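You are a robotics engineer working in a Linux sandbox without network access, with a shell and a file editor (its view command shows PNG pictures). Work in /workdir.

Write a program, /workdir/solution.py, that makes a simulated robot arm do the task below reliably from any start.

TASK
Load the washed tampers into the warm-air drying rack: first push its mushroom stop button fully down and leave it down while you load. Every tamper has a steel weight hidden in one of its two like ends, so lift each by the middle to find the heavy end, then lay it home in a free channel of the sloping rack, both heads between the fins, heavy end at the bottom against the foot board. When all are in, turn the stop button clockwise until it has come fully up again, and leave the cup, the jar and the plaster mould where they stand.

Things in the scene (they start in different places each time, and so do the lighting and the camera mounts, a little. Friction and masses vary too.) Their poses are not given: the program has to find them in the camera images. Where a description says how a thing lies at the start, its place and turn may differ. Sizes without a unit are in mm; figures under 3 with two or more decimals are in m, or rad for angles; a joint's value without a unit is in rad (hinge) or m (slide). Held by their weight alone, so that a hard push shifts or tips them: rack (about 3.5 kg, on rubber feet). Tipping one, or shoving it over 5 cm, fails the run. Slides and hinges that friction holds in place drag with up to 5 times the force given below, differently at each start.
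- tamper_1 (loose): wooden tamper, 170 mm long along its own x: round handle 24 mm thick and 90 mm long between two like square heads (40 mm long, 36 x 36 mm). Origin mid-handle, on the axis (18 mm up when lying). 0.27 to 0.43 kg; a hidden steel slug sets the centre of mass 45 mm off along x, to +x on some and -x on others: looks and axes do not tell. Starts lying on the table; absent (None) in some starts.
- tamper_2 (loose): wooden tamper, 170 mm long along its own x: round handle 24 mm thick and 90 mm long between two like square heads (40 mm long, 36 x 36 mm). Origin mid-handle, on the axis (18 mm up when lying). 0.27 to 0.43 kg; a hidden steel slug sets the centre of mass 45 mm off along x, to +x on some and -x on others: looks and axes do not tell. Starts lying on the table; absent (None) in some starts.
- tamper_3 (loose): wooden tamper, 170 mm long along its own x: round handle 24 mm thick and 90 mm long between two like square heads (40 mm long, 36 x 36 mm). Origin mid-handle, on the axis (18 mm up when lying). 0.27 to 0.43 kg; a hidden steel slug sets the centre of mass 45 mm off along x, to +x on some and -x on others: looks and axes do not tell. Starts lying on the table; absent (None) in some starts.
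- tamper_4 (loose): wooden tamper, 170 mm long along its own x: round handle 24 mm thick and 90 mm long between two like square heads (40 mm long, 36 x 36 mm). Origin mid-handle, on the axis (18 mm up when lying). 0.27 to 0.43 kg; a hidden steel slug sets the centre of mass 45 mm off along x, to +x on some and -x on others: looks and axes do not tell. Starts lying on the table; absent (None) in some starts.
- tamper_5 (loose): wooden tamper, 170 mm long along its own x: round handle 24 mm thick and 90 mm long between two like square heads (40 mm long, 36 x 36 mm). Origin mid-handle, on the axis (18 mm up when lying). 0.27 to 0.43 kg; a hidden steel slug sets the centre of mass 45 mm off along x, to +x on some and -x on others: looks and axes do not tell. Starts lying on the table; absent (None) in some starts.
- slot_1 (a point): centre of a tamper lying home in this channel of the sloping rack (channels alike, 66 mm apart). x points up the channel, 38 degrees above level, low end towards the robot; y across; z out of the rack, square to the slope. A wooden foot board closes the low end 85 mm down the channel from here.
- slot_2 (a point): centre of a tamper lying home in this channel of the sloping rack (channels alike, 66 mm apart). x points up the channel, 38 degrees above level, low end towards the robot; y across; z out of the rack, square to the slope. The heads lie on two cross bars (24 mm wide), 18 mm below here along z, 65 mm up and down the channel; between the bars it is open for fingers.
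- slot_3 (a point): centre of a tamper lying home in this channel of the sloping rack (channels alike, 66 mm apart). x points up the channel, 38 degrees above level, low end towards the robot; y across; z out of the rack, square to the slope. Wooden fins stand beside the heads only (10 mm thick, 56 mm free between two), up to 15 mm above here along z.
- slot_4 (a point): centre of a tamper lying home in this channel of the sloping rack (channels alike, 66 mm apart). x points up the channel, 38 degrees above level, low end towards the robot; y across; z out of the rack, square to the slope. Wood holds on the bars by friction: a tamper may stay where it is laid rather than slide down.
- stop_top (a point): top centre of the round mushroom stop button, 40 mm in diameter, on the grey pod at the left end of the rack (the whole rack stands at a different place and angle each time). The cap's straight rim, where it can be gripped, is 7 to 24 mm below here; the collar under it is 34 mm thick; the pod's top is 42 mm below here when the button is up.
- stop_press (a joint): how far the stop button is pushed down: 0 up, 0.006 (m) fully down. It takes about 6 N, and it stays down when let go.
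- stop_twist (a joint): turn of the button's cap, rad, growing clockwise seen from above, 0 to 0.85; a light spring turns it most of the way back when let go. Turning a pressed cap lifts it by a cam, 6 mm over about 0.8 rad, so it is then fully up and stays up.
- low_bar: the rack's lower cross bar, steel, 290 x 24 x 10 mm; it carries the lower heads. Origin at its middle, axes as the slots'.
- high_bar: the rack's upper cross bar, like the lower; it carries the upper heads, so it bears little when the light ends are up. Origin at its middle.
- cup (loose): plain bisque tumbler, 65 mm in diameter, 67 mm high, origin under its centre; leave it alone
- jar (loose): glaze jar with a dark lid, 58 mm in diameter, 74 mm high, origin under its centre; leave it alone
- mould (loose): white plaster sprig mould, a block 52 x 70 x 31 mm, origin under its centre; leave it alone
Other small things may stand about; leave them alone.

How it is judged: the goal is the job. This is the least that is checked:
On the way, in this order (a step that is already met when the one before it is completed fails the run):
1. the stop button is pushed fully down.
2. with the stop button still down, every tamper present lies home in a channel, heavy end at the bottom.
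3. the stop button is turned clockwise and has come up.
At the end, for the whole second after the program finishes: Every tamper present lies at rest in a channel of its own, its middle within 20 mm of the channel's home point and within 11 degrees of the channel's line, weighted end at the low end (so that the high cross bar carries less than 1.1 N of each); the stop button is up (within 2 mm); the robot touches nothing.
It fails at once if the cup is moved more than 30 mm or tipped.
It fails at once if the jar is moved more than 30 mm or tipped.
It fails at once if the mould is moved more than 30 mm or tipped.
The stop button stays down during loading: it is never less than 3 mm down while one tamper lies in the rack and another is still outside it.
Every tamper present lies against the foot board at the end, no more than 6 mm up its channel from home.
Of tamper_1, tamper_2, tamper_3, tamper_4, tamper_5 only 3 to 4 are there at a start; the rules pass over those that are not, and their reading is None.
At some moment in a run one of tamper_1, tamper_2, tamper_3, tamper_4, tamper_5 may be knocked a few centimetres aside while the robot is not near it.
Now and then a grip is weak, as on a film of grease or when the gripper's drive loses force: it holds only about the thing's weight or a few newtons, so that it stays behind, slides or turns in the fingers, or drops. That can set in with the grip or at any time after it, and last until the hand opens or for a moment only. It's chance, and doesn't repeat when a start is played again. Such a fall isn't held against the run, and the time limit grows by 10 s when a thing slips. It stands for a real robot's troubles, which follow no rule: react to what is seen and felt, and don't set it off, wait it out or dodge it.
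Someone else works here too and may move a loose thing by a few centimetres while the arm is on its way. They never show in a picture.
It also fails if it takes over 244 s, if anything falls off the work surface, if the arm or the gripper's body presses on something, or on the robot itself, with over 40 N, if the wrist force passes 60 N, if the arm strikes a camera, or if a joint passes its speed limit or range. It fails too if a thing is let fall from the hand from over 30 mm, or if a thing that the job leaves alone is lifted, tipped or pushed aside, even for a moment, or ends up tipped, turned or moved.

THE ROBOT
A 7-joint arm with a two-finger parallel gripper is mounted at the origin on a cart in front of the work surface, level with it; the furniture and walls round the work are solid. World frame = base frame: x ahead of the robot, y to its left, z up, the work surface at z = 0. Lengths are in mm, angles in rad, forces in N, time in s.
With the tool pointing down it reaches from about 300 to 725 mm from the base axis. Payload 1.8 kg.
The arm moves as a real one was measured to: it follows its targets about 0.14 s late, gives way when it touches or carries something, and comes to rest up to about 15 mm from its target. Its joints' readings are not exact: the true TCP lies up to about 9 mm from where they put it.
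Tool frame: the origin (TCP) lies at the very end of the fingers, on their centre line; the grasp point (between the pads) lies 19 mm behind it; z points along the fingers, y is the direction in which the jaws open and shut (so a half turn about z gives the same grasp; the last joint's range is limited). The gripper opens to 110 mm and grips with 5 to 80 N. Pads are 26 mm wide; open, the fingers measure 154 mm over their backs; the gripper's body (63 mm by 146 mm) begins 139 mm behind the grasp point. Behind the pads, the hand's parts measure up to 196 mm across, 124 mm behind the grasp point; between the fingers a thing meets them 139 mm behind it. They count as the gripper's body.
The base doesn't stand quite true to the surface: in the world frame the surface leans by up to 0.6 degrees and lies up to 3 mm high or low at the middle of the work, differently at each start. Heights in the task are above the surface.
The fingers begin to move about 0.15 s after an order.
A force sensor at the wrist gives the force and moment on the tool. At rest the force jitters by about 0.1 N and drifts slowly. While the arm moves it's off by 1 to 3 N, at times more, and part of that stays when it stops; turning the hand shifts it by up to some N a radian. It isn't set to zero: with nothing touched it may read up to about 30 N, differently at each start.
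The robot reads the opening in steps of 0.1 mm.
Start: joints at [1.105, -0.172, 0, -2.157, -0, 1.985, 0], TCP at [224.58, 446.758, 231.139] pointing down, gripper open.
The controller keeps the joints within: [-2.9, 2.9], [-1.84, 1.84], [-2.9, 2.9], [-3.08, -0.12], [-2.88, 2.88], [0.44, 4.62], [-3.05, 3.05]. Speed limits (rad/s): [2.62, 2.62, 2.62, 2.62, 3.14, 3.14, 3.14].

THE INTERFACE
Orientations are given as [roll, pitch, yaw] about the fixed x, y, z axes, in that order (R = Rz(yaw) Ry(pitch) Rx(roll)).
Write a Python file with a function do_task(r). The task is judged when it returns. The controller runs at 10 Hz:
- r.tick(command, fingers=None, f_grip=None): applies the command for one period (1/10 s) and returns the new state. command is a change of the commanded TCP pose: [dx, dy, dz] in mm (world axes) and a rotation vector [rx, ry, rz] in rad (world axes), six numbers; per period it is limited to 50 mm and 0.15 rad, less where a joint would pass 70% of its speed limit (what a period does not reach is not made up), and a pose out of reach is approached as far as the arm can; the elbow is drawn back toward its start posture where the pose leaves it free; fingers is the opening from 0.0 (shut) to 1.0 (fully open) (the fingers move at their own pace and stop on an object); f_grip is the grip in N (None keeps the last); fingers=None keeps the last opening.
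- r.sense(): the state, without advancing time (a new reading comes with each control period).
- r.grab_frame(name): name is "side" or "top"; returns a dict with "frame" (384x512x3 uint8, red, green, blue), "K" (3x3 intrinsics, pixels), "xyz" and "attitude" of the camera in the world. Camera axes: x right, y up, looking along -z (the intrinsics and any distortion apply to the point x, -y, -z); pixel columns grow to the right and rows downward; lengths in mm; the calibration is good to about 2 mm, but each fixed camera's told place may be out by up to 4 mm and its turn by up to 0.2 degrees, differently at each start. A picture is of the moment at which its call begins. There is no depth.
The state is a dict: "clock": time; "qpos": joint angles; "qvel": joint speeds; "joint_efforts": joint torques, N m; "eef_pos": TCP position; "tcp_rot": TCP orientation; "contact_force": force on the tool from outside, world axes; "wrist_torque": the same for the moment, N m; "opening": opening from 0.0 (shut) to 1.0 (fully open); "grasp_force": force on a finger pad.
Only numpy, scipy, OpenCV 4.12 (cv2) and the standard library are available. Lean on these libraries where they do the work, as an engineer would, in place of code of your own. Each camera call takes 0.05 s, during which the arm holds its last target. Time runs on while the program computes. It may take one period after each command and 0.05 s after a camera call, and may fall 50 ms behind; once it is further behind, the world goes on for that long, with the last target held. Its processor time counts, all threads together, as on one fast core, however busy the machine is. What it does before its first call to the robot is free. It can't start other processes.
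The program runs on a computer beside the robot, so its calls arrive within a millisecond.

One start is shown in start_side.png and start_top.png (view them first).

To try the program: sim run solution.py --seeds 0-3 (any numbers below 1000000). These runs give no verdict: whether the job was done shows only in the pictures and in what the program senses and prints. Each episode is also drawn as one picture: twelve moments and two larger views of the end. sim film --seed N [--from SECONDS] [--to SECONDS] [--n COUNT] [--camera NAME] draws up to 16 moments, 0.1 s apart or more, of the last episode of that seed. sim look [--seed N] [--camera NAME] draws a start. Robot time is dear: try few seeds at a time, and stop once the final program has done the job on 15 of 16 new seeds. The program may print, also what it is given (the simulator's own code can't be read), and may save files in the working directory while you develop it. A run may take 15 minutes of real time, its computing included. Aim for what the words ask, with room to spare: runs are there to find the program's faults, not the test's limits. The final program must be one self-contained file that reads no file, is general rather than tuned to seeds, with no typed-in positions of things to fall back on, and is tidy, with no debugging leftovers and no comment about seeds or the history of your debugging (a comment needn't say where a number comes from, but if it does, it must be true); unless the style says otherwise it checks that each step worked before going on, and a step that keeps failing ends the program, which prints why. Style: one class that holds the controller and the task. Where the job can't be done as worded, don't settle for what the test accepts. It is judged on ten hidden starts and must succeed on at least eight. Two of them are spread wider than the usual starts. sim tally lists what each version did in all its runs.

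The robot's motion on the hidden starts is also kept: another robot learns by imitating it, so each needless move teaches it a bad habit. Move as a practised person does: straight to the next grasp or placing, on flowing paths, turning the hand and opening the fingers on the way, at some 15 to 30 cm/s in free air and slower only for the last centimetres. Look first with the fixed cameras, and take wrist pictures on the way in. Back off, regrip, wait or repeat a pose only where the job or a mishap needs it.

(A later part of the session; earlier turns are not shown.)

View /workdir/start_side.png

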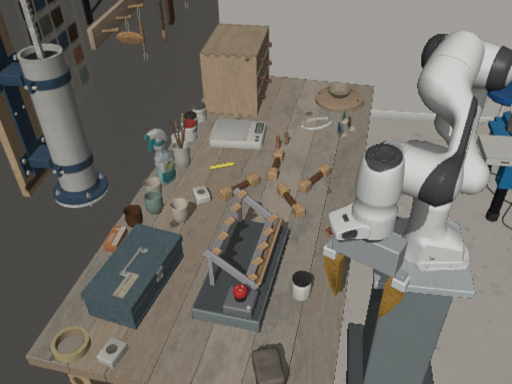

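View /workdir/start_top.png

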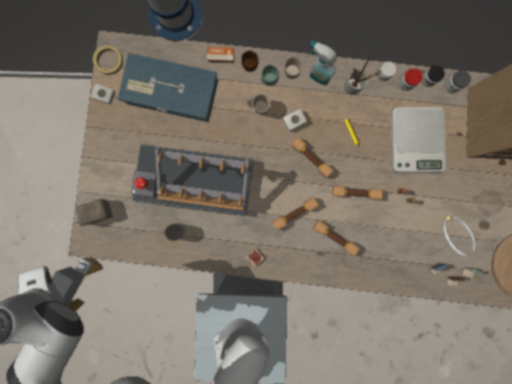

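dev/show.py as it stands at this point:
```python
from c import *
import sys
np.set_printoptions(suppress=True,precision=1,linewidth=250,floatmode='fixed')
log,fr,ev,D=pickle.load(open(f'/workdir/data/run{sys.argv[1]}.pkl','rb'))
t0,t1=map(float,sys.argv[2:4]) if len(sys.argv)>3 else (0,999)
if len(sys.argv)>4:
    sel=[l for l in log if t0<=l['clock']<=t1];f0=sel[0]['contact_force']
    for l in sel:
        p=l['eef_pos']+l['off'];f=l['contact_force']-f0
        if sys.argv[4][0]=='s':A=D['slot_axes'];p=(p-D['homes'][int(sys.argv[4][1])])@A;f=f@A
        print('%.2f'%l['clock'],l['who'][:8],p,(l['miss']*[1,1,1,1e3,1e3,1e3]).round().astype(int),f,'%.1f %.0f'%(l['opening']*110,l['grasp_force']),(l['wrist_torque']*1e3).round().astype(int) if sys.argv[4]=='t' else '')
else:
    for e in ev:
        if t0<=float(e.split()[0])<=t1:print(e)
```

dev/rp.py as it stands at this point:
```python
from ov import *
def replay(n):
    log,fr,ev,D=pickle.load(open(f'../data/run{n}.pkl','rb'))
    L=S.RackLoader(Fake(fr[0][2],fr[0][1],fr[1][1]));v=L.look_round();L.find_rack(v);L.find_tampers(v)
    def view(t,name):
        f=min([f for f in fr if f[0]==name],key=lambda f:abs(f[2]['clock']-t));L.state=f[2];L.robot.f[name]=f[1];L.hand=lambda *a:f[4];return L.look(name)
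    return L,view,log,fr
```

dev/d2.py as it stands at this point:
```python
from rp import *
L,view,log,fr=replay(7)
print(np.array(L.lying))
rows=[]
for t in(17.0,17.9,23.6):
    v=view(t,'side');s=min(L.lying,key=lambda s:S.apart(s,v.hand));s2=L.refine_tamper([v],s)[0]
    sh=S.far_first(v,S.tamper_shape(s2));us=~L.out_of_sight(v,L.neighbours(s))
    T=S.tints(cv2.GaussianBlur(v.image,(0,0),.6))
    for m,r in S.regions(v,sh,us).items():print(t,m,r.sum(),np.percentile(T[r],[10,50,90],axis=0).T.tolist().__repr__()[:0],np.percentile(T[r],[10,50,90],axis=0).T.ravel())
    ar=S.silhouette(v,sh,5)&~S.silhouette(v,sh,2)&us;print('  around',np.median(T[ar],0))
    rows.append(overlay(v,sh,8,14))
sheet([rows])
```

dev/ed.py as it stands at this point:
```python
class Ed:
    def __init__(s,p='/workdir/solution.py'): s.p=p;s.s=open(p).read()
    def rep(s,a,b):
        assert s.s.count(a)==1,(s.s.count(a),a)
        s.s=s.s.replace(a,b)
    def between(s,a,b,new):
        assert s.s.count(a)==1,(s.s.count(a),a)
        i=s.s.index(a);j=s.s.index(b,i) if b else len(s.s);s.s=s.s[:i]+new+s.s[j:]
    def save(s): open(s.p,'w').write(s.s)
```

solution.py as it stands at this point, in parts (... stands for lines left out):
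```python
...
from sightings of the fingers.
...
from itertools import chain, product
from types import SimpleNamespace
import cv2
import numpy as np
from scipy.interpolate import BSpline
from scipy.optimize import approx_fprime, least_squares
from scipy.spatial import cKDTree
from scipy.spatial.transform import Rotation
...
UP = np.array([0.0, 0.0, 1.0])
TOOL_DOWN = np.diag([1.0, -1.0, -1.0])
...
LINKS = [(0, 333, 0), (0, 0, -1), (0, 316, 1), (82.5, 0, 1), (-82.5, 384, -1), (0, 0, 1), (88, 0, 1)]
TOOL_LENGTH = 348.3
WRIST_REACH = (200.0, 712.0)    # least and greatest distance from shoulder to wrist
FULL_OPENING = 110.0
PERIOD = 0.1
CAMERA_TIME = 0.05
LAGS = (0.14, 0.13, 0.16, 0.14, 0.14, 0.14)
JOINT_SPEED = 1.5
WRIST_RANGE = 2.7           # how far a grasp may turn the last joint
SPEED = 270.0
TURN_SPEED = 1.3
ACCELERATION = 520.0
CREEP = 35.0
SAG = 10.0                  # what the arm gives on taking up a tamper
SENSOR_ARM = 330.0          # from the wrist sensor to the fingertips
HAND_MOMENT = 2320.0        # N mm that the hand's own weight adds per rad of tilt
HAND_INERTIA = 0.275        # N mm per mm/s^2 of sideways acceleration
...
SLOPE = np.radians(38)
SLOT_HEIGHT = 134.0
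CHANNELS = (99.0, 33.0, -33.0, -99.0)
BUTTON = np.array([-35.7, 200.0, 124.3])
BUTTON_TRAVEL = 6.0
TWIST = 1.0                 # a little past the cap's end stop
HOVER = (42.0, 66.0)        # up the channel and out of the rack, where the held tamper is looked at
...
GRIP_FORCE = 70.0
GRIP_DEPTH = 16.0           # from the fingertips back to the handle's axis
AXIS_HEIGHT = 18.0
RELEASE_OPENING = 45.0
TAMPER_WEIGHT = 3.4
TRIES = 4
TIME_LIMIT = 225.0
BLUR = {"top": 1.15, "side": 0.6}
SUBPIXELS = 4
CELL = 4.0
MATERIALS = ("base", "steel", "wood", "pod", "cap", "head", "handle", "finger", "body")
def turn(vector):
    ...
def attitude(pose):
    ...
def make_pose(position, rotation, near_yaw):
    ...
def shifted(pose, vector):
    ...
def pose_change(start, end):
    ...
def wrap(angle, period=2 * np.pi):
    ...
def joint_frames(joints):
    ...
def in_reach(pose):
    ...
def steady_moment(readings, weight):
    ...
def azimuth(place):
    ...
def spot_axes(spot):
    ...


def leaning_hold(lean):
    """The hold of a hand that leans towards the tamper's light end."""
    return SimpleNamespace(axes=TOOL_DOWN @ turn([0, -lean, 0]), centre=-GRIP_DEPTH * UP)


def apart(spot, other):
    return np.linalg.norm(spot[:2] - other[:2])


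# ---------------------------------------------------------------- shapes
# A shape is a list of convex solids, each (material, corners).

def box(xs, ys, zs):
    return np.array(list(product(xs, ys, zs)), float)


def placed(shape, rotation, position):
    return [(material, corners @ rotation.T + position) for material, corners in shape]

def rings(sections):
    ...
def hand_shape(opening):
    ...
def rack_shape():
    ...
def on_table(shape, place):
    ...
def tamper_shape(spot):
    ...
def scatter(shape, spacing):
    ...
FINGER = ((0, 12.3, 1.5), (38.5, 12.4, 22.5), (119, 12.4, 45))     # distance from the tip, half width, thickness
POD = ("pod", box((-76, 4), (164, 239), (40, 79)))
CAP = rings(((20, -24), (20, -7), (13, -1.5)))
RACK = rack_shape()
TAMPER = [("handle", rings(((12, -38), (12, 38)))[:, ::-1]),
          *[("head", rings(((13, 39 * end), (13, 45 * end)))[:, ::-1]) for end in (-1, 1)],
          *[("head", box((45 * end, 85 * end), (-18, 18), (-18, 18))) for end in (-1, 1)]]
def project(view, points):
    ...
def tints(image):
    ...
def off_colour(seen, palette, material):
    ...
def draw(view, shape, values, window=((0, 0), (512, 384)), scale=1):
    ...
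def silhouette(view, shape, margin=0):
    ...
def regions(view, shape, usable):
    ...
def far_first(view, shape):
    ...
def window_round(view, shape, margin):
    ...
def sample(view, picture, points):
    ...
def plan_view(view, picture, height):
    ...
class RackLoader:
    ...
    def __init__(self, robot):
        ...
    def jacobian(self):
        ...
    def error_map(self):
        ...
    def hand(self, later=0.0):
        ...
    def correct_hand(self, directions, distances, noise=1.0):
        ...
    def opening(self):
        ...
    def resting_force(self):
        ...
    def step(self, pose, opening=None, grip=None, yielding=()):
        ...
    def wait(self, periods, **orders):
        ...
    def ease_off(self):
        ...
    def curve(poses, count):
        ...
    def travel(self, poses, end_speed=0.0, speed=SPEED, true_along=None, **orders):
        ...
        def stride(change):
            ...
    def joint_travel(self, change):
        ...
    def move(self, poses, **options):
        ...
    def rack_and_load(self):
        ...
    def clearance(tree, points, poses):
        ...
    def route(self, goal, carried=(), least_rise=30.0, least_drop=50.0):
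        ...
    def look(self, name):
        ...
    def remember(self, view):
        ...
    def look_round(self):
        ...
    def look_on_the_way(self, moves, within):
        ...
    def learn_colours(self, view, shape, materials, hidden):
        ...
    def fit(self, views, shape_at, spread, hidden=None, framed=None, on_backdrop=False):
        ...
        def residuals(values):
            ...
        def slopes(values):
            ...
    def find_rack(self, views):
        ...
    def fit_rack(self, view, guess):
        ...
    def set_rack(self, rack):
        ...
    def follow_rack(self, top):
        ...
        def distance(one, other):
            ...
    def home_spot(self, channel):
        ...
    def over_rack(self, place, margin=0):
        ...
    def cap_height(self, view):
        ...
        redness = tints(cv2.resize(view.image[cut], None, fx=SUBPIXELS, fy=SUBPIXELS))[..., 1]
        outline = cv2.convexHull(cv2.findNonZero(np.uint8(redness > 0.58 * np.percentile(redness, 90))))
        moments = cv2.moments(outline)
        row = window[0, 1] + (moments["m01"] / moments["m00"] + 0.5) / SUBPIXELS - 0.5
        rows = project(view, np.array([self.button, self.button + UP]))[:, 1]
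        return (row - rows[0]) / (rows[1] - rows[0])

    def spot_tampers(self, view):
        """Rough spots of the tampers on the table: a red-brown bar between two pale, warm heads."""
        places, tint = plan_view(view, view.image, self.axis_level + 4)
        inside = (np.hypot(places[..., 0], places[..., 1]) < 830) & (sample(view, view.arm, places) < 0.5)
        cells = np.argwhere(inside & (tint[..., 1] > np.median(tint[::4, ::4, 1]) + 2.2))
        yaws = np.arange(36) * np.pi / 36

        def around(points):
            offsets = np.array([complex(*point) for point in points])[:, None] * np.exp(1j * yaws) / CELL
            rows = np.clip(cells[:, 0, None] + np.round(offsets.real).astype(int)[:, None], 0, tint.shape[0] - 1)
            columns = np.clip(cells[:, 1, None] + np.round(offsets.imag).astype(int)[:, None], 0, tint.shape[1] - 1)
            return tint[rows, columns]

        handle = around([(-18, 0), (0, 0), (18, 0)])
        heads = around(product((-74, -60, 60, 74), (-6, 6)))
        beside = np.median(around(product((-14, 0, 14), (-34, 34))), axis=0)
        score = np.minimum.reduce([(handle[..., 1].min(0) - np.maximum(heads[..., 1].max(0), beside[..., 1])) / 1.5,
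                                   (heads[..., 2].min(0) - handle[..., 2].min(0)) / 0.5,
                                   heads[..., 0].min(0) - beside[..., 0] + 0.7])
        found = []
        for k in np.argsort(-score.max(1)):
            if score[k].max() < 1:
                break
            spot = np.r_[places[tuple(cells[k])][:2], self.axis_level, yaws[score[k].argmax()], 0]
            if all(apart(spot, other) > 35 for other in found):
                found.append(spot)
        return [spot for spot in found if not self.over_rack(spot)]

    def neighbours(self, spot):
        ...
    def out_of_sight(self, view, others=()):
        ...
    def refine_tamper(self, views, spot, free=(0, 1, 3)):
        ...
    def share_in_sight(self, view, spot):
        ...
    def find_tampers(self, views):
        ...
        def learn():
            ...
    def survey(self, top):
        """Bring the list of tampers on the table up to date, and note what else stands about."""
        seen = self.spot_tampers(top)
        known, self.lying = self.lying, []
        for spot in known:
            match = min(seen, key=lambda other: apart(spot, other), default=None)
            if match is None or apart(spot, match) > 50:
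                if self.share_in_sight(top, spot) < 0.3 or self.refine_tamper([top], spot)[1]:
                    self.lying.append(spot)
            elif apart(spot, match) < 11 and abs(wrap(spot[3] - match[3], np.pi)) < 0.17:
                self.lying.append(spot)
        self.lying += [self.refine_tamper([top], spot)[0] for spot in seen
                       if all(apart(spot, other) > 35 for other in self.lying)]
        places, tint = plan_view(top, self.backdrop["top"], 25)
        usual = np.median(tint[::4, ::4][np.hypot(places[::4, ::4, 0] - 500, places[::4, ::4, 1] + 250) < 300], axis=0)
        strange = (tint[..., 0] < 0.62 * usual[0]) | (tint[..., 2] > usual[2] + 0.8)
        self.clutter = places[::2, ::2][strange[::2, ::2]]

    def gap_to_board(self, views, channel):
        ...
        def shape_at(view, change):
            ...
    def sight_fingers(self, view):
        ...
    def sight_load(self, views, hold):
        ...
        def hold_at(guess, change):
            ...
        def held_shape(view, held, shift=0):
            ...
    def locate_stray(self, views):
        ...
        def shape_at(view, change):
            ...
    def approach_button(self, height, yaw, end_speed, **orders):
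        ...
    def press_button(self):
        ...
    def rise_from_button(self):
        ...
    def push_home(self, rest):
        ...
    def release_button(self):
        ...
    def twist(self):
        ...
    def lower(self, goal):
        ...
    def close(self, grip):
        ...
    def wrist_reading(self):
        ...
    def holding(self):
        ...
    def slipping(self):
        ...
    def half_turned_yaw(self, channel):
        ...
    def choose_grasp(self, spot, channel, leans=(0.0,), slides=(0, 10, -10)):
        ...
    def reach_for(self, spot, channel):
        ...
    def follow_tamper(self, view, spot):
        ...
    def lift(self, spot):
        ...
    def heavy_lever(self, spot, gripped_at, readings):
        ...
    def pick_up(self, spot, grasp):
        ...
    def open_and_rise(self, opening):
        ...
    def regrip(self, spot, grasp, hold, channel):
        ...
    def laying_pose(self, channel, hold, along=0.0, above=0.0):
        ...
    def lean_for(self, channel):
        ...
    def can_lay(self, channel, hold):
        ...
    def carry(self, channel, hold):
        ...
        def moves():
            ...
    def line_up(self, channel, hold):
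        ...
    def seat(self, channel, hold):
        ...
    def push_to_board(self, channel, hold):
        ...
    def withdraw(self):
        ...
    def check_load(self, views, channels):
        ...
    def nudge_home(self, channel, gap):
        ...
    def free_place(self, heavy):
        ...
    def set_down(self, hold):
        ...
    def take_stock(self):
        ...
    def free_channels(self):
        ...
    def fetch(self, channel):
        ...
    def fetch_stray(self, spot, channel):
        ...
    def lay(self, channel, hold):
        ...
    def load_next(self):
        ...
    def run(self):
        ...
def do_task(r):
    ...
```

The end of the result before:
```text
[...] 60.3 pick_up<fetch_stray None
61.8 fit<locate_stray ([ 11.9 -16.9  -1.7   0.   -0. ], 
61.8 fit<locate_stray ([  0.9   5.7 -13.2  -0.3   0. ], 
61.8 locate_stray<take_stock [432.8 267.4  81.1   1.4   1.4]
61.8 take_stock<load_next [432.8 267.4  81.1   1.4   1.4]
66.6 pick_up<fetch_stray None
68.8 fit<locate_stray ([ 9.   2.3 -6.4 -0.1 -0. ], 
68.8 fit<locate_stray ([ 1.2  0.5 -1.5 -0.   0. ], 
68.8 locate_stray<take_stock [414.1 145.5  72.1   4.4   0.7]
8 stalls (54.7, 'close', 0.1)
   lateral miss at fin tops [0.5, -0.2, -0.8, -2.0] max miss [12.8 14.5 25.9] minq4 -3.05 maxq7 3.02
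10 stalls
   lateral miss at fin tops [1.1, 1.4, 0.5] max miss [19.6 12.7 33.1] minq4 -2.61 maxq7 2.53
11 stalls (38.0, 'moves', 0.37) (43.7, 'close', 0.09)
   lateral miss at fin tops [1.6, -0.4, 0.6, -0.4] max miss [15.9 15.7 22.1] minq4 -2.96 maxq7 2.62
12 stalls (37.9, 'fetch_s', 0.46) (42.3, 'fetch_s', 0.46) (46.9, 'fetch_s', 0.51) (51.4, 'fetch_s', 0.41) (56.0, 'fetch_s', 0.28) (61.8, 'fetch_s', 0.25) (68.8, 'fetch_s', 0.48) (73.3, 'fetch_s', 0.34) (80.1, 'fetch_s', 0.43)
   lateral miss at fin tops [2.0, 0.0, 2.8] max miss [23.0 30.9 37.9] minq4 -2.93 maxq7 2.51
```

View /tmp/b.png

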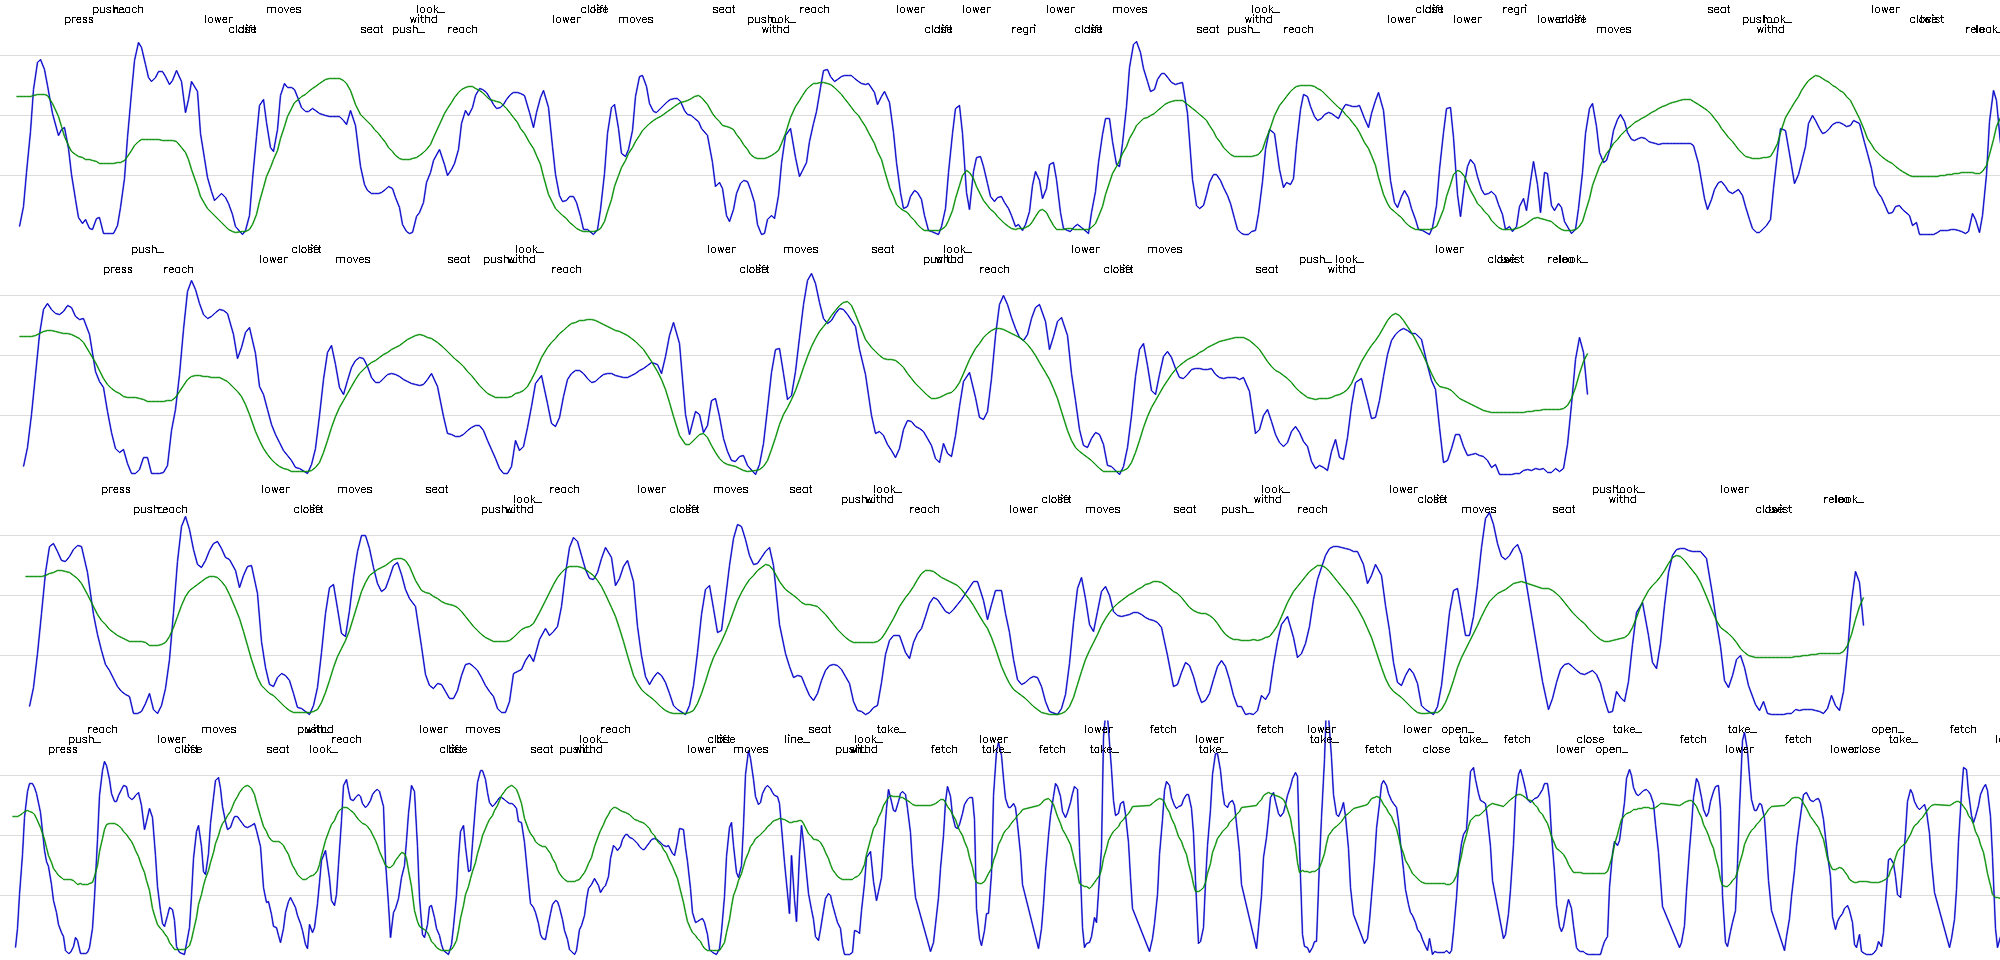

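```bash
cd /workdir/dev; export OMP_NUM_THREADS=1 OPENBLAS_NUM_THREADS=1; python3 show.py 12 | sed -n '/^3[0-7]\./p' | cut -c1-230; python3 show.py 12 31.4 37 s2 | cut -c1-170; cd ..; sim film --seed 12 --from 32 --to 40 --n 8 --camera top
```

View /workdir/pics/film_46_12.png

```text
30.3 heavy_lever<lift 57.26
30.3 lift<pick_up hold[ -0.7  -0.  -16.5] pitch -0.1
30.3 pick_up<fetch hold[ -0.7  -0.  -16.5] pitch -0.1
32.3 fit<fit_rack ([-1.6 -1.6 -0. ], {top:{base:0.90 steel:0.76 wood:0.61 pod:1.00 cap:0.47}})
32.3 follow_rack<look_on_the_way 0.00
32.5 fit<fit_rack ([-0.9 -0.9 -0. ], {top:{base:0.99 steel:0.91 wood:0.76 pod:1.00 cap:0.46}})
32.5 follow_rack<look_on_the_way 0.00
32.5 fit<sight_load ([-1.4  0.3  2.9 -0.4  3.7  0.2], {top:{head:0.95 handle:1.00 finger:0.91 body:0.93} side:{head:0.93 finger:0.98 handle:1.00 body:0.96}})
32.5 correct_hand<sight_load d=[-1.4  0.3  2.9] off=[-3.2 -1.5 -0.5]
32.5 sight_load<line_up hold[ -1.1   0.  -12.8] pitch -10.5
33.3 fit<fit_rack ([-0.7 -0.9 -0. ], {top:{base:0.98 steel:0.91 wood:0.75 pod:1.00 cap:0.49}})
33.3 follow_rack<look_on_the_way 0.00
33.3 fit<sight_load ([-0. -0.  0. -0.  0.  0.], {top:{head:0.96 handle:1.00 finger:0.94 body:0.93} side:{head:0.96 finger:0.97 handle:1.00 body:0.92}})
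33.3 correct_hand<sight_load d=[-0. -0.  0.] off=[-3.4 -1.3 -0.4]
33.3 sight_load<line_up hold[ -1.1   0.  -12.8] pitch -10.6
33.3 line_up<carry hold[ -1.1   0.  -12.8] pitch -10.6
33.3 carry<lay hold[ -1.1   0.  -12.8] pitch -10.6
35.1 seat<lay True
35.9 fit<fit_rack ([-0.6 -1.  -0. ], {top:{base:0.99 steel:0.91 wood:0.76 pod:1.00 cap:0.46}})
35.9 follow_rack<look_on_the_way 0.00
36.2 fit<gap_to_board ([-2.8 -1.   0.1], {top:{base:1.00 wood:0.76 head:0.86} side:{base:1.00 steel:1.00 wood:0.90 head:0.98 handle:1.00}})
36.2 gap_to_board<check_load -2.85
36.2 spot_tampers<survey ()
37.9 fit<fit_rack ([ 0.2 -1.5 -0. ], {top:{base:0.98 steel:0.80 wood:0.68 pod:1.00 cap:0.46}})
37.9 follow_rack<take_stock 0.00
37.9 spot_tampers<survey ()
37.9 fit<locate_stray ([ 2.5 -3.2  6.8  0.1  0. ], {top:{base:1.00 head:0.90 wood:0.83 steel:1.00 handle:0.90} side:{base:0.94 steel:0.55 wood:0.93 head:1.00 handle:1.00}})
37.9 fit<locate_stray ([-0.  -0.   0.1 -0.   0. ], {top:{base:1.00 head:0.90 wood:0.82 steel:1.00 handle:0.89} side:{base:0.95 steel:0.58 wood:0.93 head:1.00 handle:1.00}})
37.9 locate_stray<take_stock [414.4 147.5  70.9   4.4   0.7]
37.9 take_stock<load_next [414.4 147.5  70.9   4.4   0.7]
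31.48 moves [  24.7 -267.3   62.4] [  4   0   0   3 -18  -8] [0.0 0.0 0.0] 20.2 69 
31.57 moves [  28.8 -241.0   64.3] [  5   1   2   4 -17  -7] [-1.2 -3.6  1.2] 20.2 69 
31.68 moves [  33.4 -213.7   66.3] [  4   1   2   5 -17  -6] [ 0.0 -1.7 -1.6] 20.2 69 
31.77 moves [  37.9 -186.1   68.5] [  3   1   3   5 -15  -4] [ 0.0 -2.6 -2.2] 20.2 69 
31.88 moves [  41.8 -159.0   70.7] [  3   0   2   5 -13  -4] [-1.0 -0.4 -2.0] 20.2 69 
31.98 moves [  45.2 -132.4   72.6] [  3  -1   2   4 -10  -3] [-1.8 -1.8 -1.8] 20.2 69 
32.08 moves [  48.0 -106.2   73.8] [ 3 -1  2  4 -7 -3] [-0.3 -0.7 -1.1] 20.2 69 
32.17 moves [ 50.3 -80.1  74.2] [ 3  0  2  4 -4 -2] [-0.1 -2.0 -0.6] 20.2 69 
32.27 moves [ 52.2 -55.2  74.9] [ 4  0  2  3 -1 -1] [ 1.0 -1.8  1.8] 19.6 30 
32.48 line_up [ 49.2 -24.6  74.6] [  0   0   0 -25 -38  34] [-1.7  2.1 -1.3] 17.3 70 
32.67 line_up [ 47.4 -37.7  73.0] [ -1 -31   0   7   6   2] [-3.1  2.6 -1.5] 17.3 70 
32.77 line_up [ 48.5 -54.1  72.6] [  0 -18   5   1   8   4] [-2.0 -2.8 -1.5] 17.3 70 
32.88 line_up [ 48.7 -63.2  73.5] [ 2  0  6 -5  2  8] [-0.6 -4.1 -3.1] 17.3 70 
32.98 line_up [ 46.6 -58.5  76.0] [  5  16   5 -11   2  12] [-1.6 -3.8 -1.3] 17.3 70 
33.08 line_up [ 45.1 -42.1  79.2] [ 9 22  2 -6 12 10] [-2.6 -2.8  0.5] 17.3 70 
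33.17 line_up [ 44.5 -20.5  79.5] [13 21 -4  6 29 -3] [-0.8  0.4 -2.7] 17.3 70 
33.27 line_up [43.4 -2.5 74.6] [ 14  11 -11  11  43 -13] [-1.5  1.7  0.7] 17.3 70 
33.48 seat [37.6  7.5 57.8] [ 11   0 -13   8  41 -17] [-1.9 -0.1 -1.7] 17.3 70 
33.58 seat [36.5  5.0 50.9] [  4  -8  -2  -6  -4 -15] [-1.7 -0.6 -2.2] 17.3 70 
33.67 seat [36.9  2.3 45.7] [  1  -5   4  -6 -16  -9] [-1.2 -0.3 -1.8] 17.3 70 
33.77 seat [38.1  1.2 43.1] [ -1  -2   4  -5 -17  -5] [-0.1 -1.6 -1.6] 17.3 70 
33.88 seat [38.8  0.3 40.9] [ -3  -1   0  -4 -13  -2] [ 0.2 -1.2 -1.9] 17.3 70 
33.98 seat [37.5 -1.5 37.2] [-4  0 -2 -1 -6  1] [-0.8 -0.3 -1.5] 17.3 70 
34.08 seat [33.0 -3.4 31.7] [-4  2 -5  2  2  4] [-0.8 -0.7 -1.9] 17.3 70 
34.17 seat [26.3 -4.1 25.1] [-3  4 -6  5  5  5] [-0.2 -1.6 -1.5] 17.3 70 
34.27 seat [18.9 -2.8 18.2] [-1  4 -4  5  4  4] [-0.1 -1.3 -1.5] 17.3 70 
34.38 seat [11.9  0.1 11.7] [ 1  3 -2  4  2  2] [-1.3 -0.8 -1.1] 17.3 70 
34.48 seat [6.6 2.7 5.8] [ 2  0  0  0 -1 -1] [-1.2 -0.2 -0.8] 17.3 70 
34.58 push_to_ [3.3 3.5 0.1] [ 3 -3  1 -2 -3 -4] [-1.3 -0.2 -1.2] 17.3 70 
34.67 push_to_ [ 1.3  2.8 -4.8] [ 3 -4  0 -3 -3 -4] [-1.0  0.0 -1.2] 17.3 70 
34.77 push_to_ [-0.3  1.4 -8.7] [ 1 -3  0 -3 -4 -2] [-0.4 -1.3 -2.6] 17.3 70 
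34.88 push_to_ [-1.1  1.0 -9.9] [ 0 -1  0 -3 -4 -1] [-0.6 -3.4 11.9] 17.3 70 
34.98 push_to_ [-1.1  1.1 -9.9] [-2 -1 -2 -2 -2  0] [-0.1 -3.7 12.4] 17.3 70 
35.08 push_to_ [ -1.2   1.1 -10.0] [-4 -1 -4 -1  0  2] [ 0.6 -3.8 13.2] 17.3 70 
35.17 withdraw [-1.0  1.0 -9.9] [0 0 0 1 4 2] [-1.4 -1.8 12.0] 17.3 70 
35.27 withdraw [-0.7  0.9 -9.8] [0 0 0 2 7 2] [ 0.3 -0.7  1.7] 26.6 0 
35.38 look_on_ [ 3.1 -0.7 -9.7] [0 0 0 3 7 0] [ 0.9 -1.4  1.3] 42.7 0 
35.48 look_on_ [ 6.7 -1.0 -8.6] [-3  2 -3  2 11  2] [ 1.9 -1.2  1.2] 44.7 0 
35.58 look_on_ [ 6.8  0.5 -5.3] [-6  3 -4 -6 14  7] [ 1.0 -0.5  0.8] 44.9 0 
35.67 look_on_ [6.6 2.3 1.8] [ -8   2   0 -11   6   9] [ 0.8 -1.2  1.3] 45.0 0 
35.77 look_on_ [ 9.9  4.0 13.2] [-9  0  5 -8 -4  8] [ 0.1 -1.7  0.5] 45.0 0 
35.88 look_on_ [17.4  4.4 27.7] [-8 -2  7 -4 -8  6] [1.4 1.1 0.1] 45.0 0 
36.02 look_on_ [31.5  2.9 49.3] [-6 -2  4  1 -5  4] [2.0 0.2 1.4] 45.0 0 
36.17 look_on_ [41.1  0.1 64.6] [-5 -1  0  6 10  4] [ 1.7 -0.6  1.4] 45.0 0 
36.27 take_sto [45.2 -1.9 72.4] [-3  1 -4  8 17  5] [ 1.0 -0.3  0.3] 45.0 0 
36.38 take_sto [50.5 -5.3 81.0] [-1  3 -6  9 13  6] [0.6 0.1 1.3] 49.3 0 
36.48 take_sto [ 56.7 -12.6  89.6] [ 0  3 -2  9  5  5] [0.6 1.6 1.5] 51.6 0 
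36.58 take_sto [ 62.2 -27.4  97.6] [-1  2  1  9  0  4] [1.1 0.3 0.1] 52.0 0 
36.67 take_sto [ 66.3 -50.2 104.6] [-2  1  1 10 -2  4] [1.7 0.6 1.2] 52.0 0 
36.77 take_sto [ 67.6 -77.0 110.4] [-2  0  0 11 -1  5] [3.1 1.7 2.3] 52.0 0 
36.88 take_sto [  65.5 -102.6  114.6] [-2  1 -1  8  0  6] [ 1.4 -0.9  1.3] 52.0 0 
36.98 take_sto [  61.3 -126.0  117.4] [ 0  0 -1  0  0  4] [0.6 0.6 1.9] 52.0 0 
picture: /workdir/pics/part_2_12.png
```

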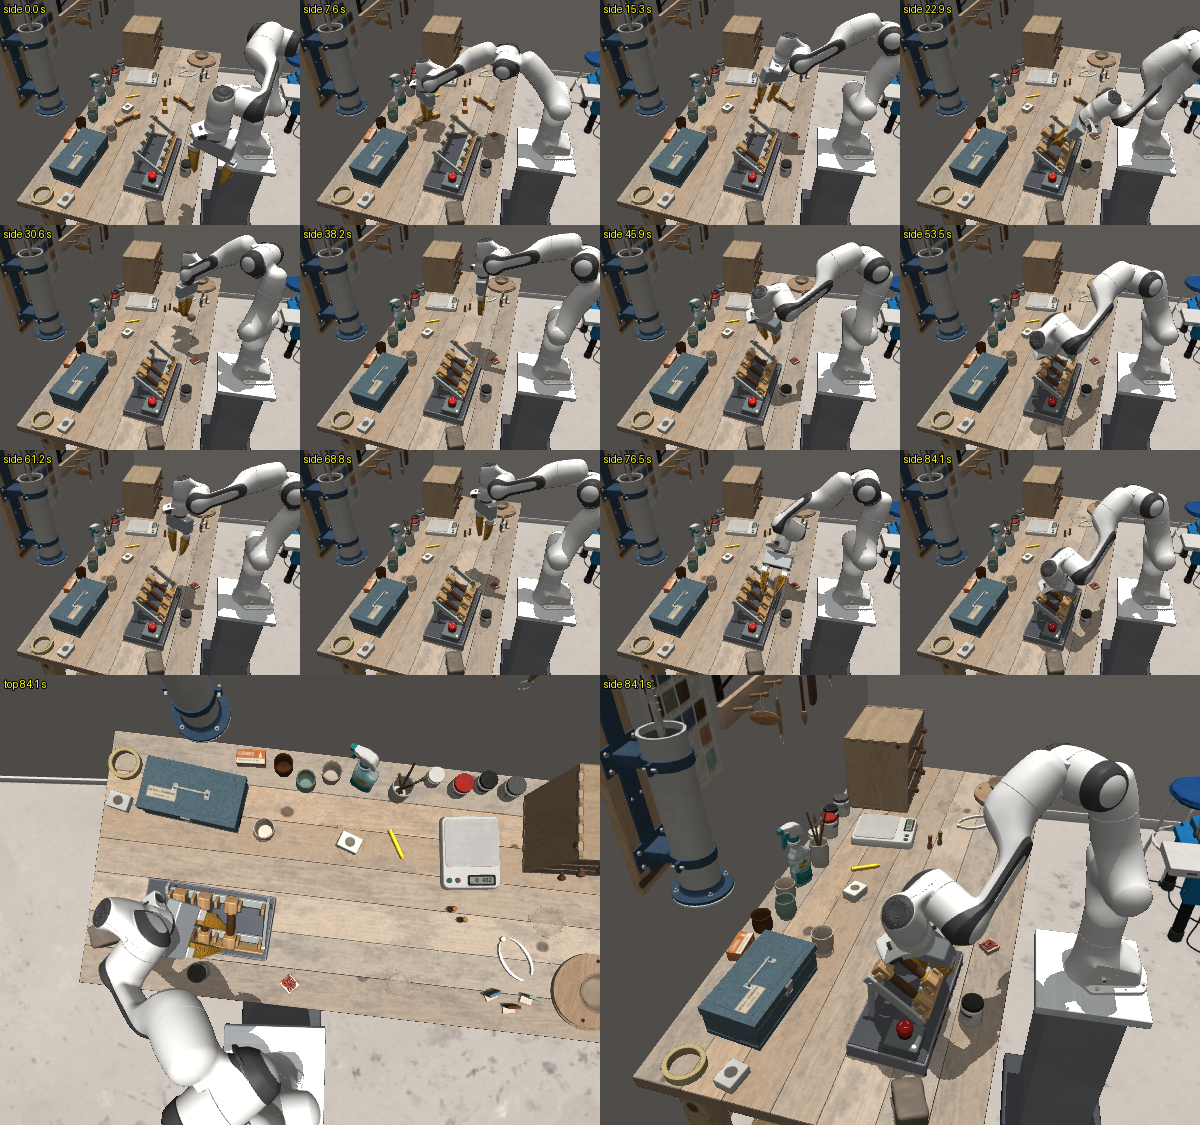

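```bash
cd /workdir/dev; export OMP_NUM_THREADS=1 OPENBLAS_NUM_THREADS=1; python3 show.py 12 | grep "spot_t\|fit<refine_t\|follow_t" | head -40| cut -c1-230; cat > d2.py <<'E'
from rp import *
L,view,log,fr=replay(12)
print(np.array(L.lying))
sh=[x for s in L.lying for x in S.tamper_shape(s)]
sheet([[overlay(L.cameras[c],sh,4,14) for c in('top','side')]])
E
python3 d2.py
```

View /tmp/a.png

```text
0.0 spot_tampers<find_tampers ([ 712.  -104.    18.     0.9    0. ], [ 384.  -348.    18.     2.4    0. ], [ 500.  -296.    18.     1.7    0. ], [ 356.  -320.    18.     2.8    0. ])
0.0 fit<refine_tamper ([-3.  -3.3  4.5 -0.1], {top:{head:0.99 handle:1.00} side:{head:0.99 handle:1.00}})
0.0 fit<refine_tamper ([-5.2  4.5  1.6  0.1], {top:{head:0.98 handle:1.00} side:{head:1.00}})
0.0 fit<refine_tamper ([ 2.1 -6.2  4.5 -0. ], {top:{head:1.00 handle:0.95} side:{head:0.99 handle:1.00}})
0.0 fit<refine_tamper ([ 20.2 -23.    1.9  -0.4], {top:{} side:{}})
0.0 spot_tampers<survey ([ 704.  -112.    21.3    0.6    0. ], [ 380.  -344.    21.3    2.4    0. ], [ 500.  -296.    21.3    1.7    0. ])
5.7 fit<refine_tamper ([ 1.7 -1.5  0. ], {side:{head:0.99 handle:1.00}})
5.7 follow_tamper<reach_for [ 710.8 -108.8   21.3    0.8    0. ]
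6.2 fit<refine_tamper ([ 1.6 -0.4  0. ], {side:{head:1.00 handle:1.00}})
6.2 follow_tamper<reach_for [ 710.6 -107.7   21.3    0.8    0. ]
13.6 spot_tampers<survey ([ 500.  -296.    21.3    1.7    0. ], [ 376.  -340.    21.3    2.5    0. ])
15.7 fit<refine_tamper ([  -3.8 -101.2   -0.1], {side:{head:0.00}})
15.7 spot_tampers<follow_tamper ([ 560.  -304.    21.3    1.6    0. ], [ 384.  -348.    21.3    2.4    0. ])
15.7 fit<refine_tamper ([ 4.8  7.8 -0.1], {side:{head:0.99 handle:1.00}})
15.7 follow_tamper<reach_for [ 564.8 -296.2   21.3    1.4    0. ]
16.5 fit<refine_tamper ([0.3 0.6 0. ], {side:{head:1.00 handle:1.00}})
16.5 follow_tamper<reach_for [ 565.2 -295.6   21.3    1.5    0. ]
17.0 fit<refine_tamper ([ 0.3  0.7 -0. ], {side:{head:0.98 handle:1.00}})
17.0 follow_tamper<reach_for [ 565.1 -295.4   21.3    1.4    0. ]
24.8 spot_tampers<survey ([ 376.  -340.    21.3    2.5    0. ])
27.7 fit<refine_tamper ([ 3.3 -1.6 -0. ], {side:{head:0.99 handle:1.00}})
27.7 follow_tamper<reach_for [ 379.6 -344.5   21.3    2.4    0. ]
28.1 fit<refine_tamper ([ 3.2 -1.1 -0. ], {side:{head:0.98 handle:1.00}})
28.1 follow_tamper<reach_for [ 379.5 -344.1   21.3    2.4    0. ]
36.2 spot_tampers<survey ()
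37.9 spot_tampers<survey ()
42.3 spot_tampers<survey ()
46.9 spot_tampers<survey ()
51.4 spot_tampers<survey ()
56.0 spot_tampers<survey ()
61.8 spot_tampers<survey ()
68.8 spot_tampers<survey ()
73.3 spot_tampers<survey ()
80.1 spot_tampers<survey ()
[[ 709.04 -107.29   21.32    0.76    0.  ]
 [ 378.82 -343.51   21.32    2.45    0.  ]
 [ 502.06 -302.17   21.32    1.74    0.  ]
 [ 376.24 -342.96   21.32    2.43    0.  ]]
```

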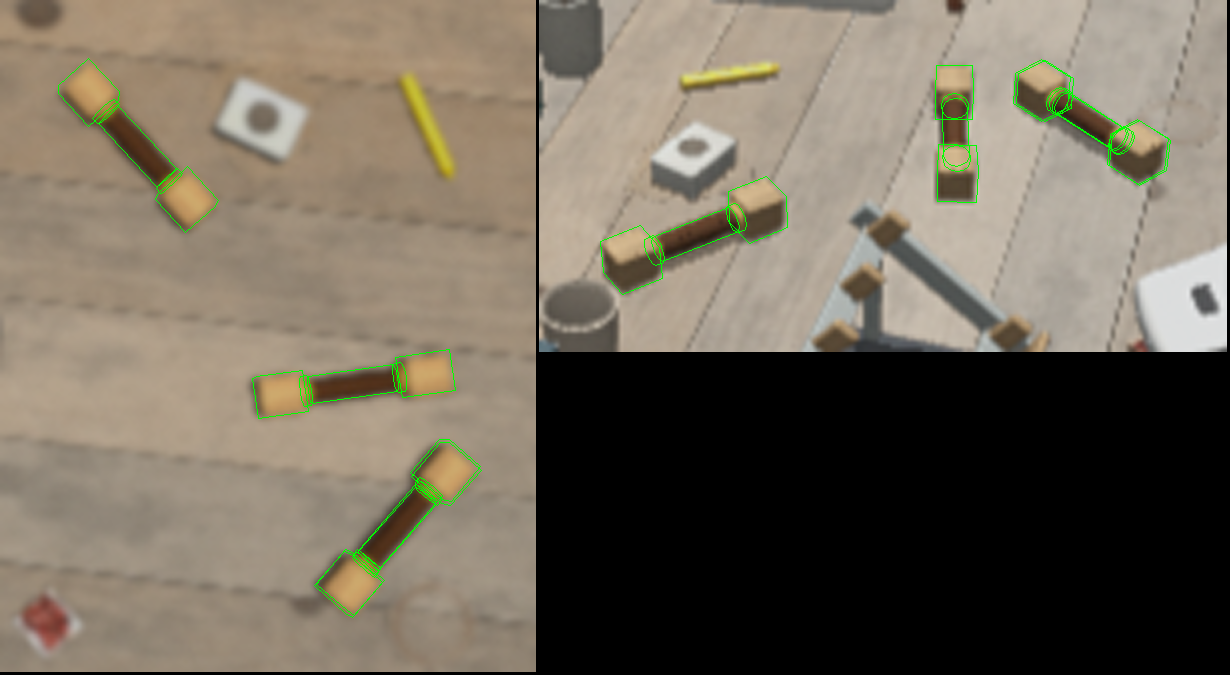

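```bash
cd /workdir/dev; export OMP_NUM_THREADS=1 OPENBLAS_NUM_THREADS=1; python3 - <<'E'
from ed import Ed
e=Ed()
e.rep('''            if all(apart(spot, other) > 35 for other in found):
                found.append(spot)''','''            if not any(overlap(spot, other) for other in found):
                found.append(spot)''')
e.rep('''def apart(spot, other):
    return np.linalg.norm(spot[:2] - other[:2])
''','''def apart(spot, other):
    return np.linalg.norm(spot[:2] - other[:2])


def overlap(spot, other):
    """Whether a spot's middle lies within the tamper at another, so that the two must be one."""
    along, across, _ = spot_axes(other).T @ (spot - other)[:3]
    return abs(along) < 100 and abs(across) < 26
''')
e.rep('''                       if all(apart(spot, other) > 35 for other in self.lying)]''','''                       if not any(overlap(spot, other) for other in self.lying)]''')
e.save()
E
cat > d4.py <<'E'
from rp import *
import inspect,textwrap
src=textwrap.dedent(inspect.getsource(S.RackLoader.spot_tampers)).replace('< 1:','< -.5:').replace('found.append(spot)','found.append(spot);SC[id(spot)]=score[k].max()')
S.SC={};exec(src.replace('def spot_tampers','def spot2'),S.__dict__)
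def rep(tag,L,v):
    f=S.spot2(L,v);print(tag,' '.join('%.1f'%S.SC[id(s)] for s in f[:6]),[ (s[:2].astype(int).tolist()) for s in f if .3<S.SC[id(s)]<1.5])
for i in range(20):
    L,v=start(i);rep(i,L,v[0])
for n in range(1,13):
    L,view,log,fr=replay(n);rep('run%d'%n,L,L.cameras['top'])
E
python3 d4.py
```

```text
0 2.0 2.0 2.0 1.9 0.8 0.7 [[536, -548], [280, -44], [500, -580]]
1 2.5 2.4 2.4 2.4 0.7 0.7 [[280, -44], [532, -544], [500, -576]]
2 2.7 2.6 2.6 2.5 0.8 0.7 [[540, -544], [288, -40], [504, -576]]
3 2.5 2.5 2.5 2.5 0.8 0.7 [[280, -44], [536, -552]]
4 3.8 3.8 3.5 3.2 0.8 0.6 [[276, -36], [532, -548], [496, -580]]
5 3.4 3.3 3.3 3.2 0.9 0.8 [[300, -48], [276, -36], [532, -544]]
6 2.7 2.5 2.4 0.8 0.6 [[280, -44], [536, -552]]
7 3.6 3.6 3.6 0.8 0.7 0.7 [[304, -40], [540, -548], [276, -36], [504, -580]]
8 2.5 2.5 2.2 2.1 0.8 0.3 [[532, -552]]
9 3.5 3.4 3.4 0.9 0.7 0.7 [[280, -28], [304, -40], [536, -540]]
10 2.3 1.9 1.3 0.8 0.7 0.4 [[456, -172], [280, -36], [536, -544], [500, -576]]
11 2.1 2.1 2.1 2.0 0.8 0.7 [[536, -544], [280, -44], [500, -576]]
12 2.4 2.3 2.3 0.8 0.8 0.7 [[300, -44], [276, -32], [532, -544]]
13 1.7 1.6 1.6 0.9 0.6 [[276, -40], [532, -548]]
14 2.4 2.4 2.3 0.8 0.8 0.3 [[280, -36], [540, -544], [504, -576]]
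15 2.4 2.4 2.4 0.9 0.6 -0.0 [[276, -36], [532, -544]]
16 3.7 3.7 3.7 3.6 0.8 0.6 [[276, -40], [536, -556]]
17 1.5 1.5 1.4 0.7 0.7 0.2 [[548, -280], [412, -396], [280, -48], [532, -552]]
18 2.9 2.8 2.7 2.7 0.7 0.7 [[284, -40], [536, -544], [504, -576]]
19 2.9 2.7 2.2 0.9 0.7 0.4 [[284, -32], [540, -544], [504, -576]]
run1 2.5 2.4 2.4 2.4 0.7 0.7 [[536, -544], [280, -44], [500, -576]]
run2 2.7 2.6 2.6 2.5 0.8 0.6 [[540, -544], [284, -40], [508, -580]]
run3 2.5 2.5 2.5 2.5 0.8 0.6 [[280, -44], [532, -548]]
run4 3.8 3.8 3.5 3.2 0.8 0.6 [[276, -36], [532, -548], [496, -580]]
run5 3.5 3.3 3.3 3.2 0.9 0.6 [[280, -36], [532, -548], [500, -580]]
run6 2.7 2.5 2.4 0.8 0.6 [[280, -44], [536, -552]]
run7 3.6 3.6 3.6 0.8 0.7 0.6 [[304, -40], [276, -36], [536, -548], [504, -580]]
run8 2.5 2.5 2.2 2.2 0.7 0.3 [[536, -552], [500, -584]]
run9 3.5 3.4 3.4 0.9 0.7 0.7 [[280, -28], [304, -40], [536, -540], [504, -572]]
run10 2.3 1.9 1.4 0.8 0.7 0.4 [[456, -172], [280, -40], [536, -544], [500, -576]]
run11 2.1 2.1 2.1 2.0 0.8 0.7 [[540, -544], [280, -44], [500, -576]]
run12 2.4 2.3 2.3 0.8 0.8 0.7 [[300, -44], [276, -32], [532, -544], [500, -576]]
```

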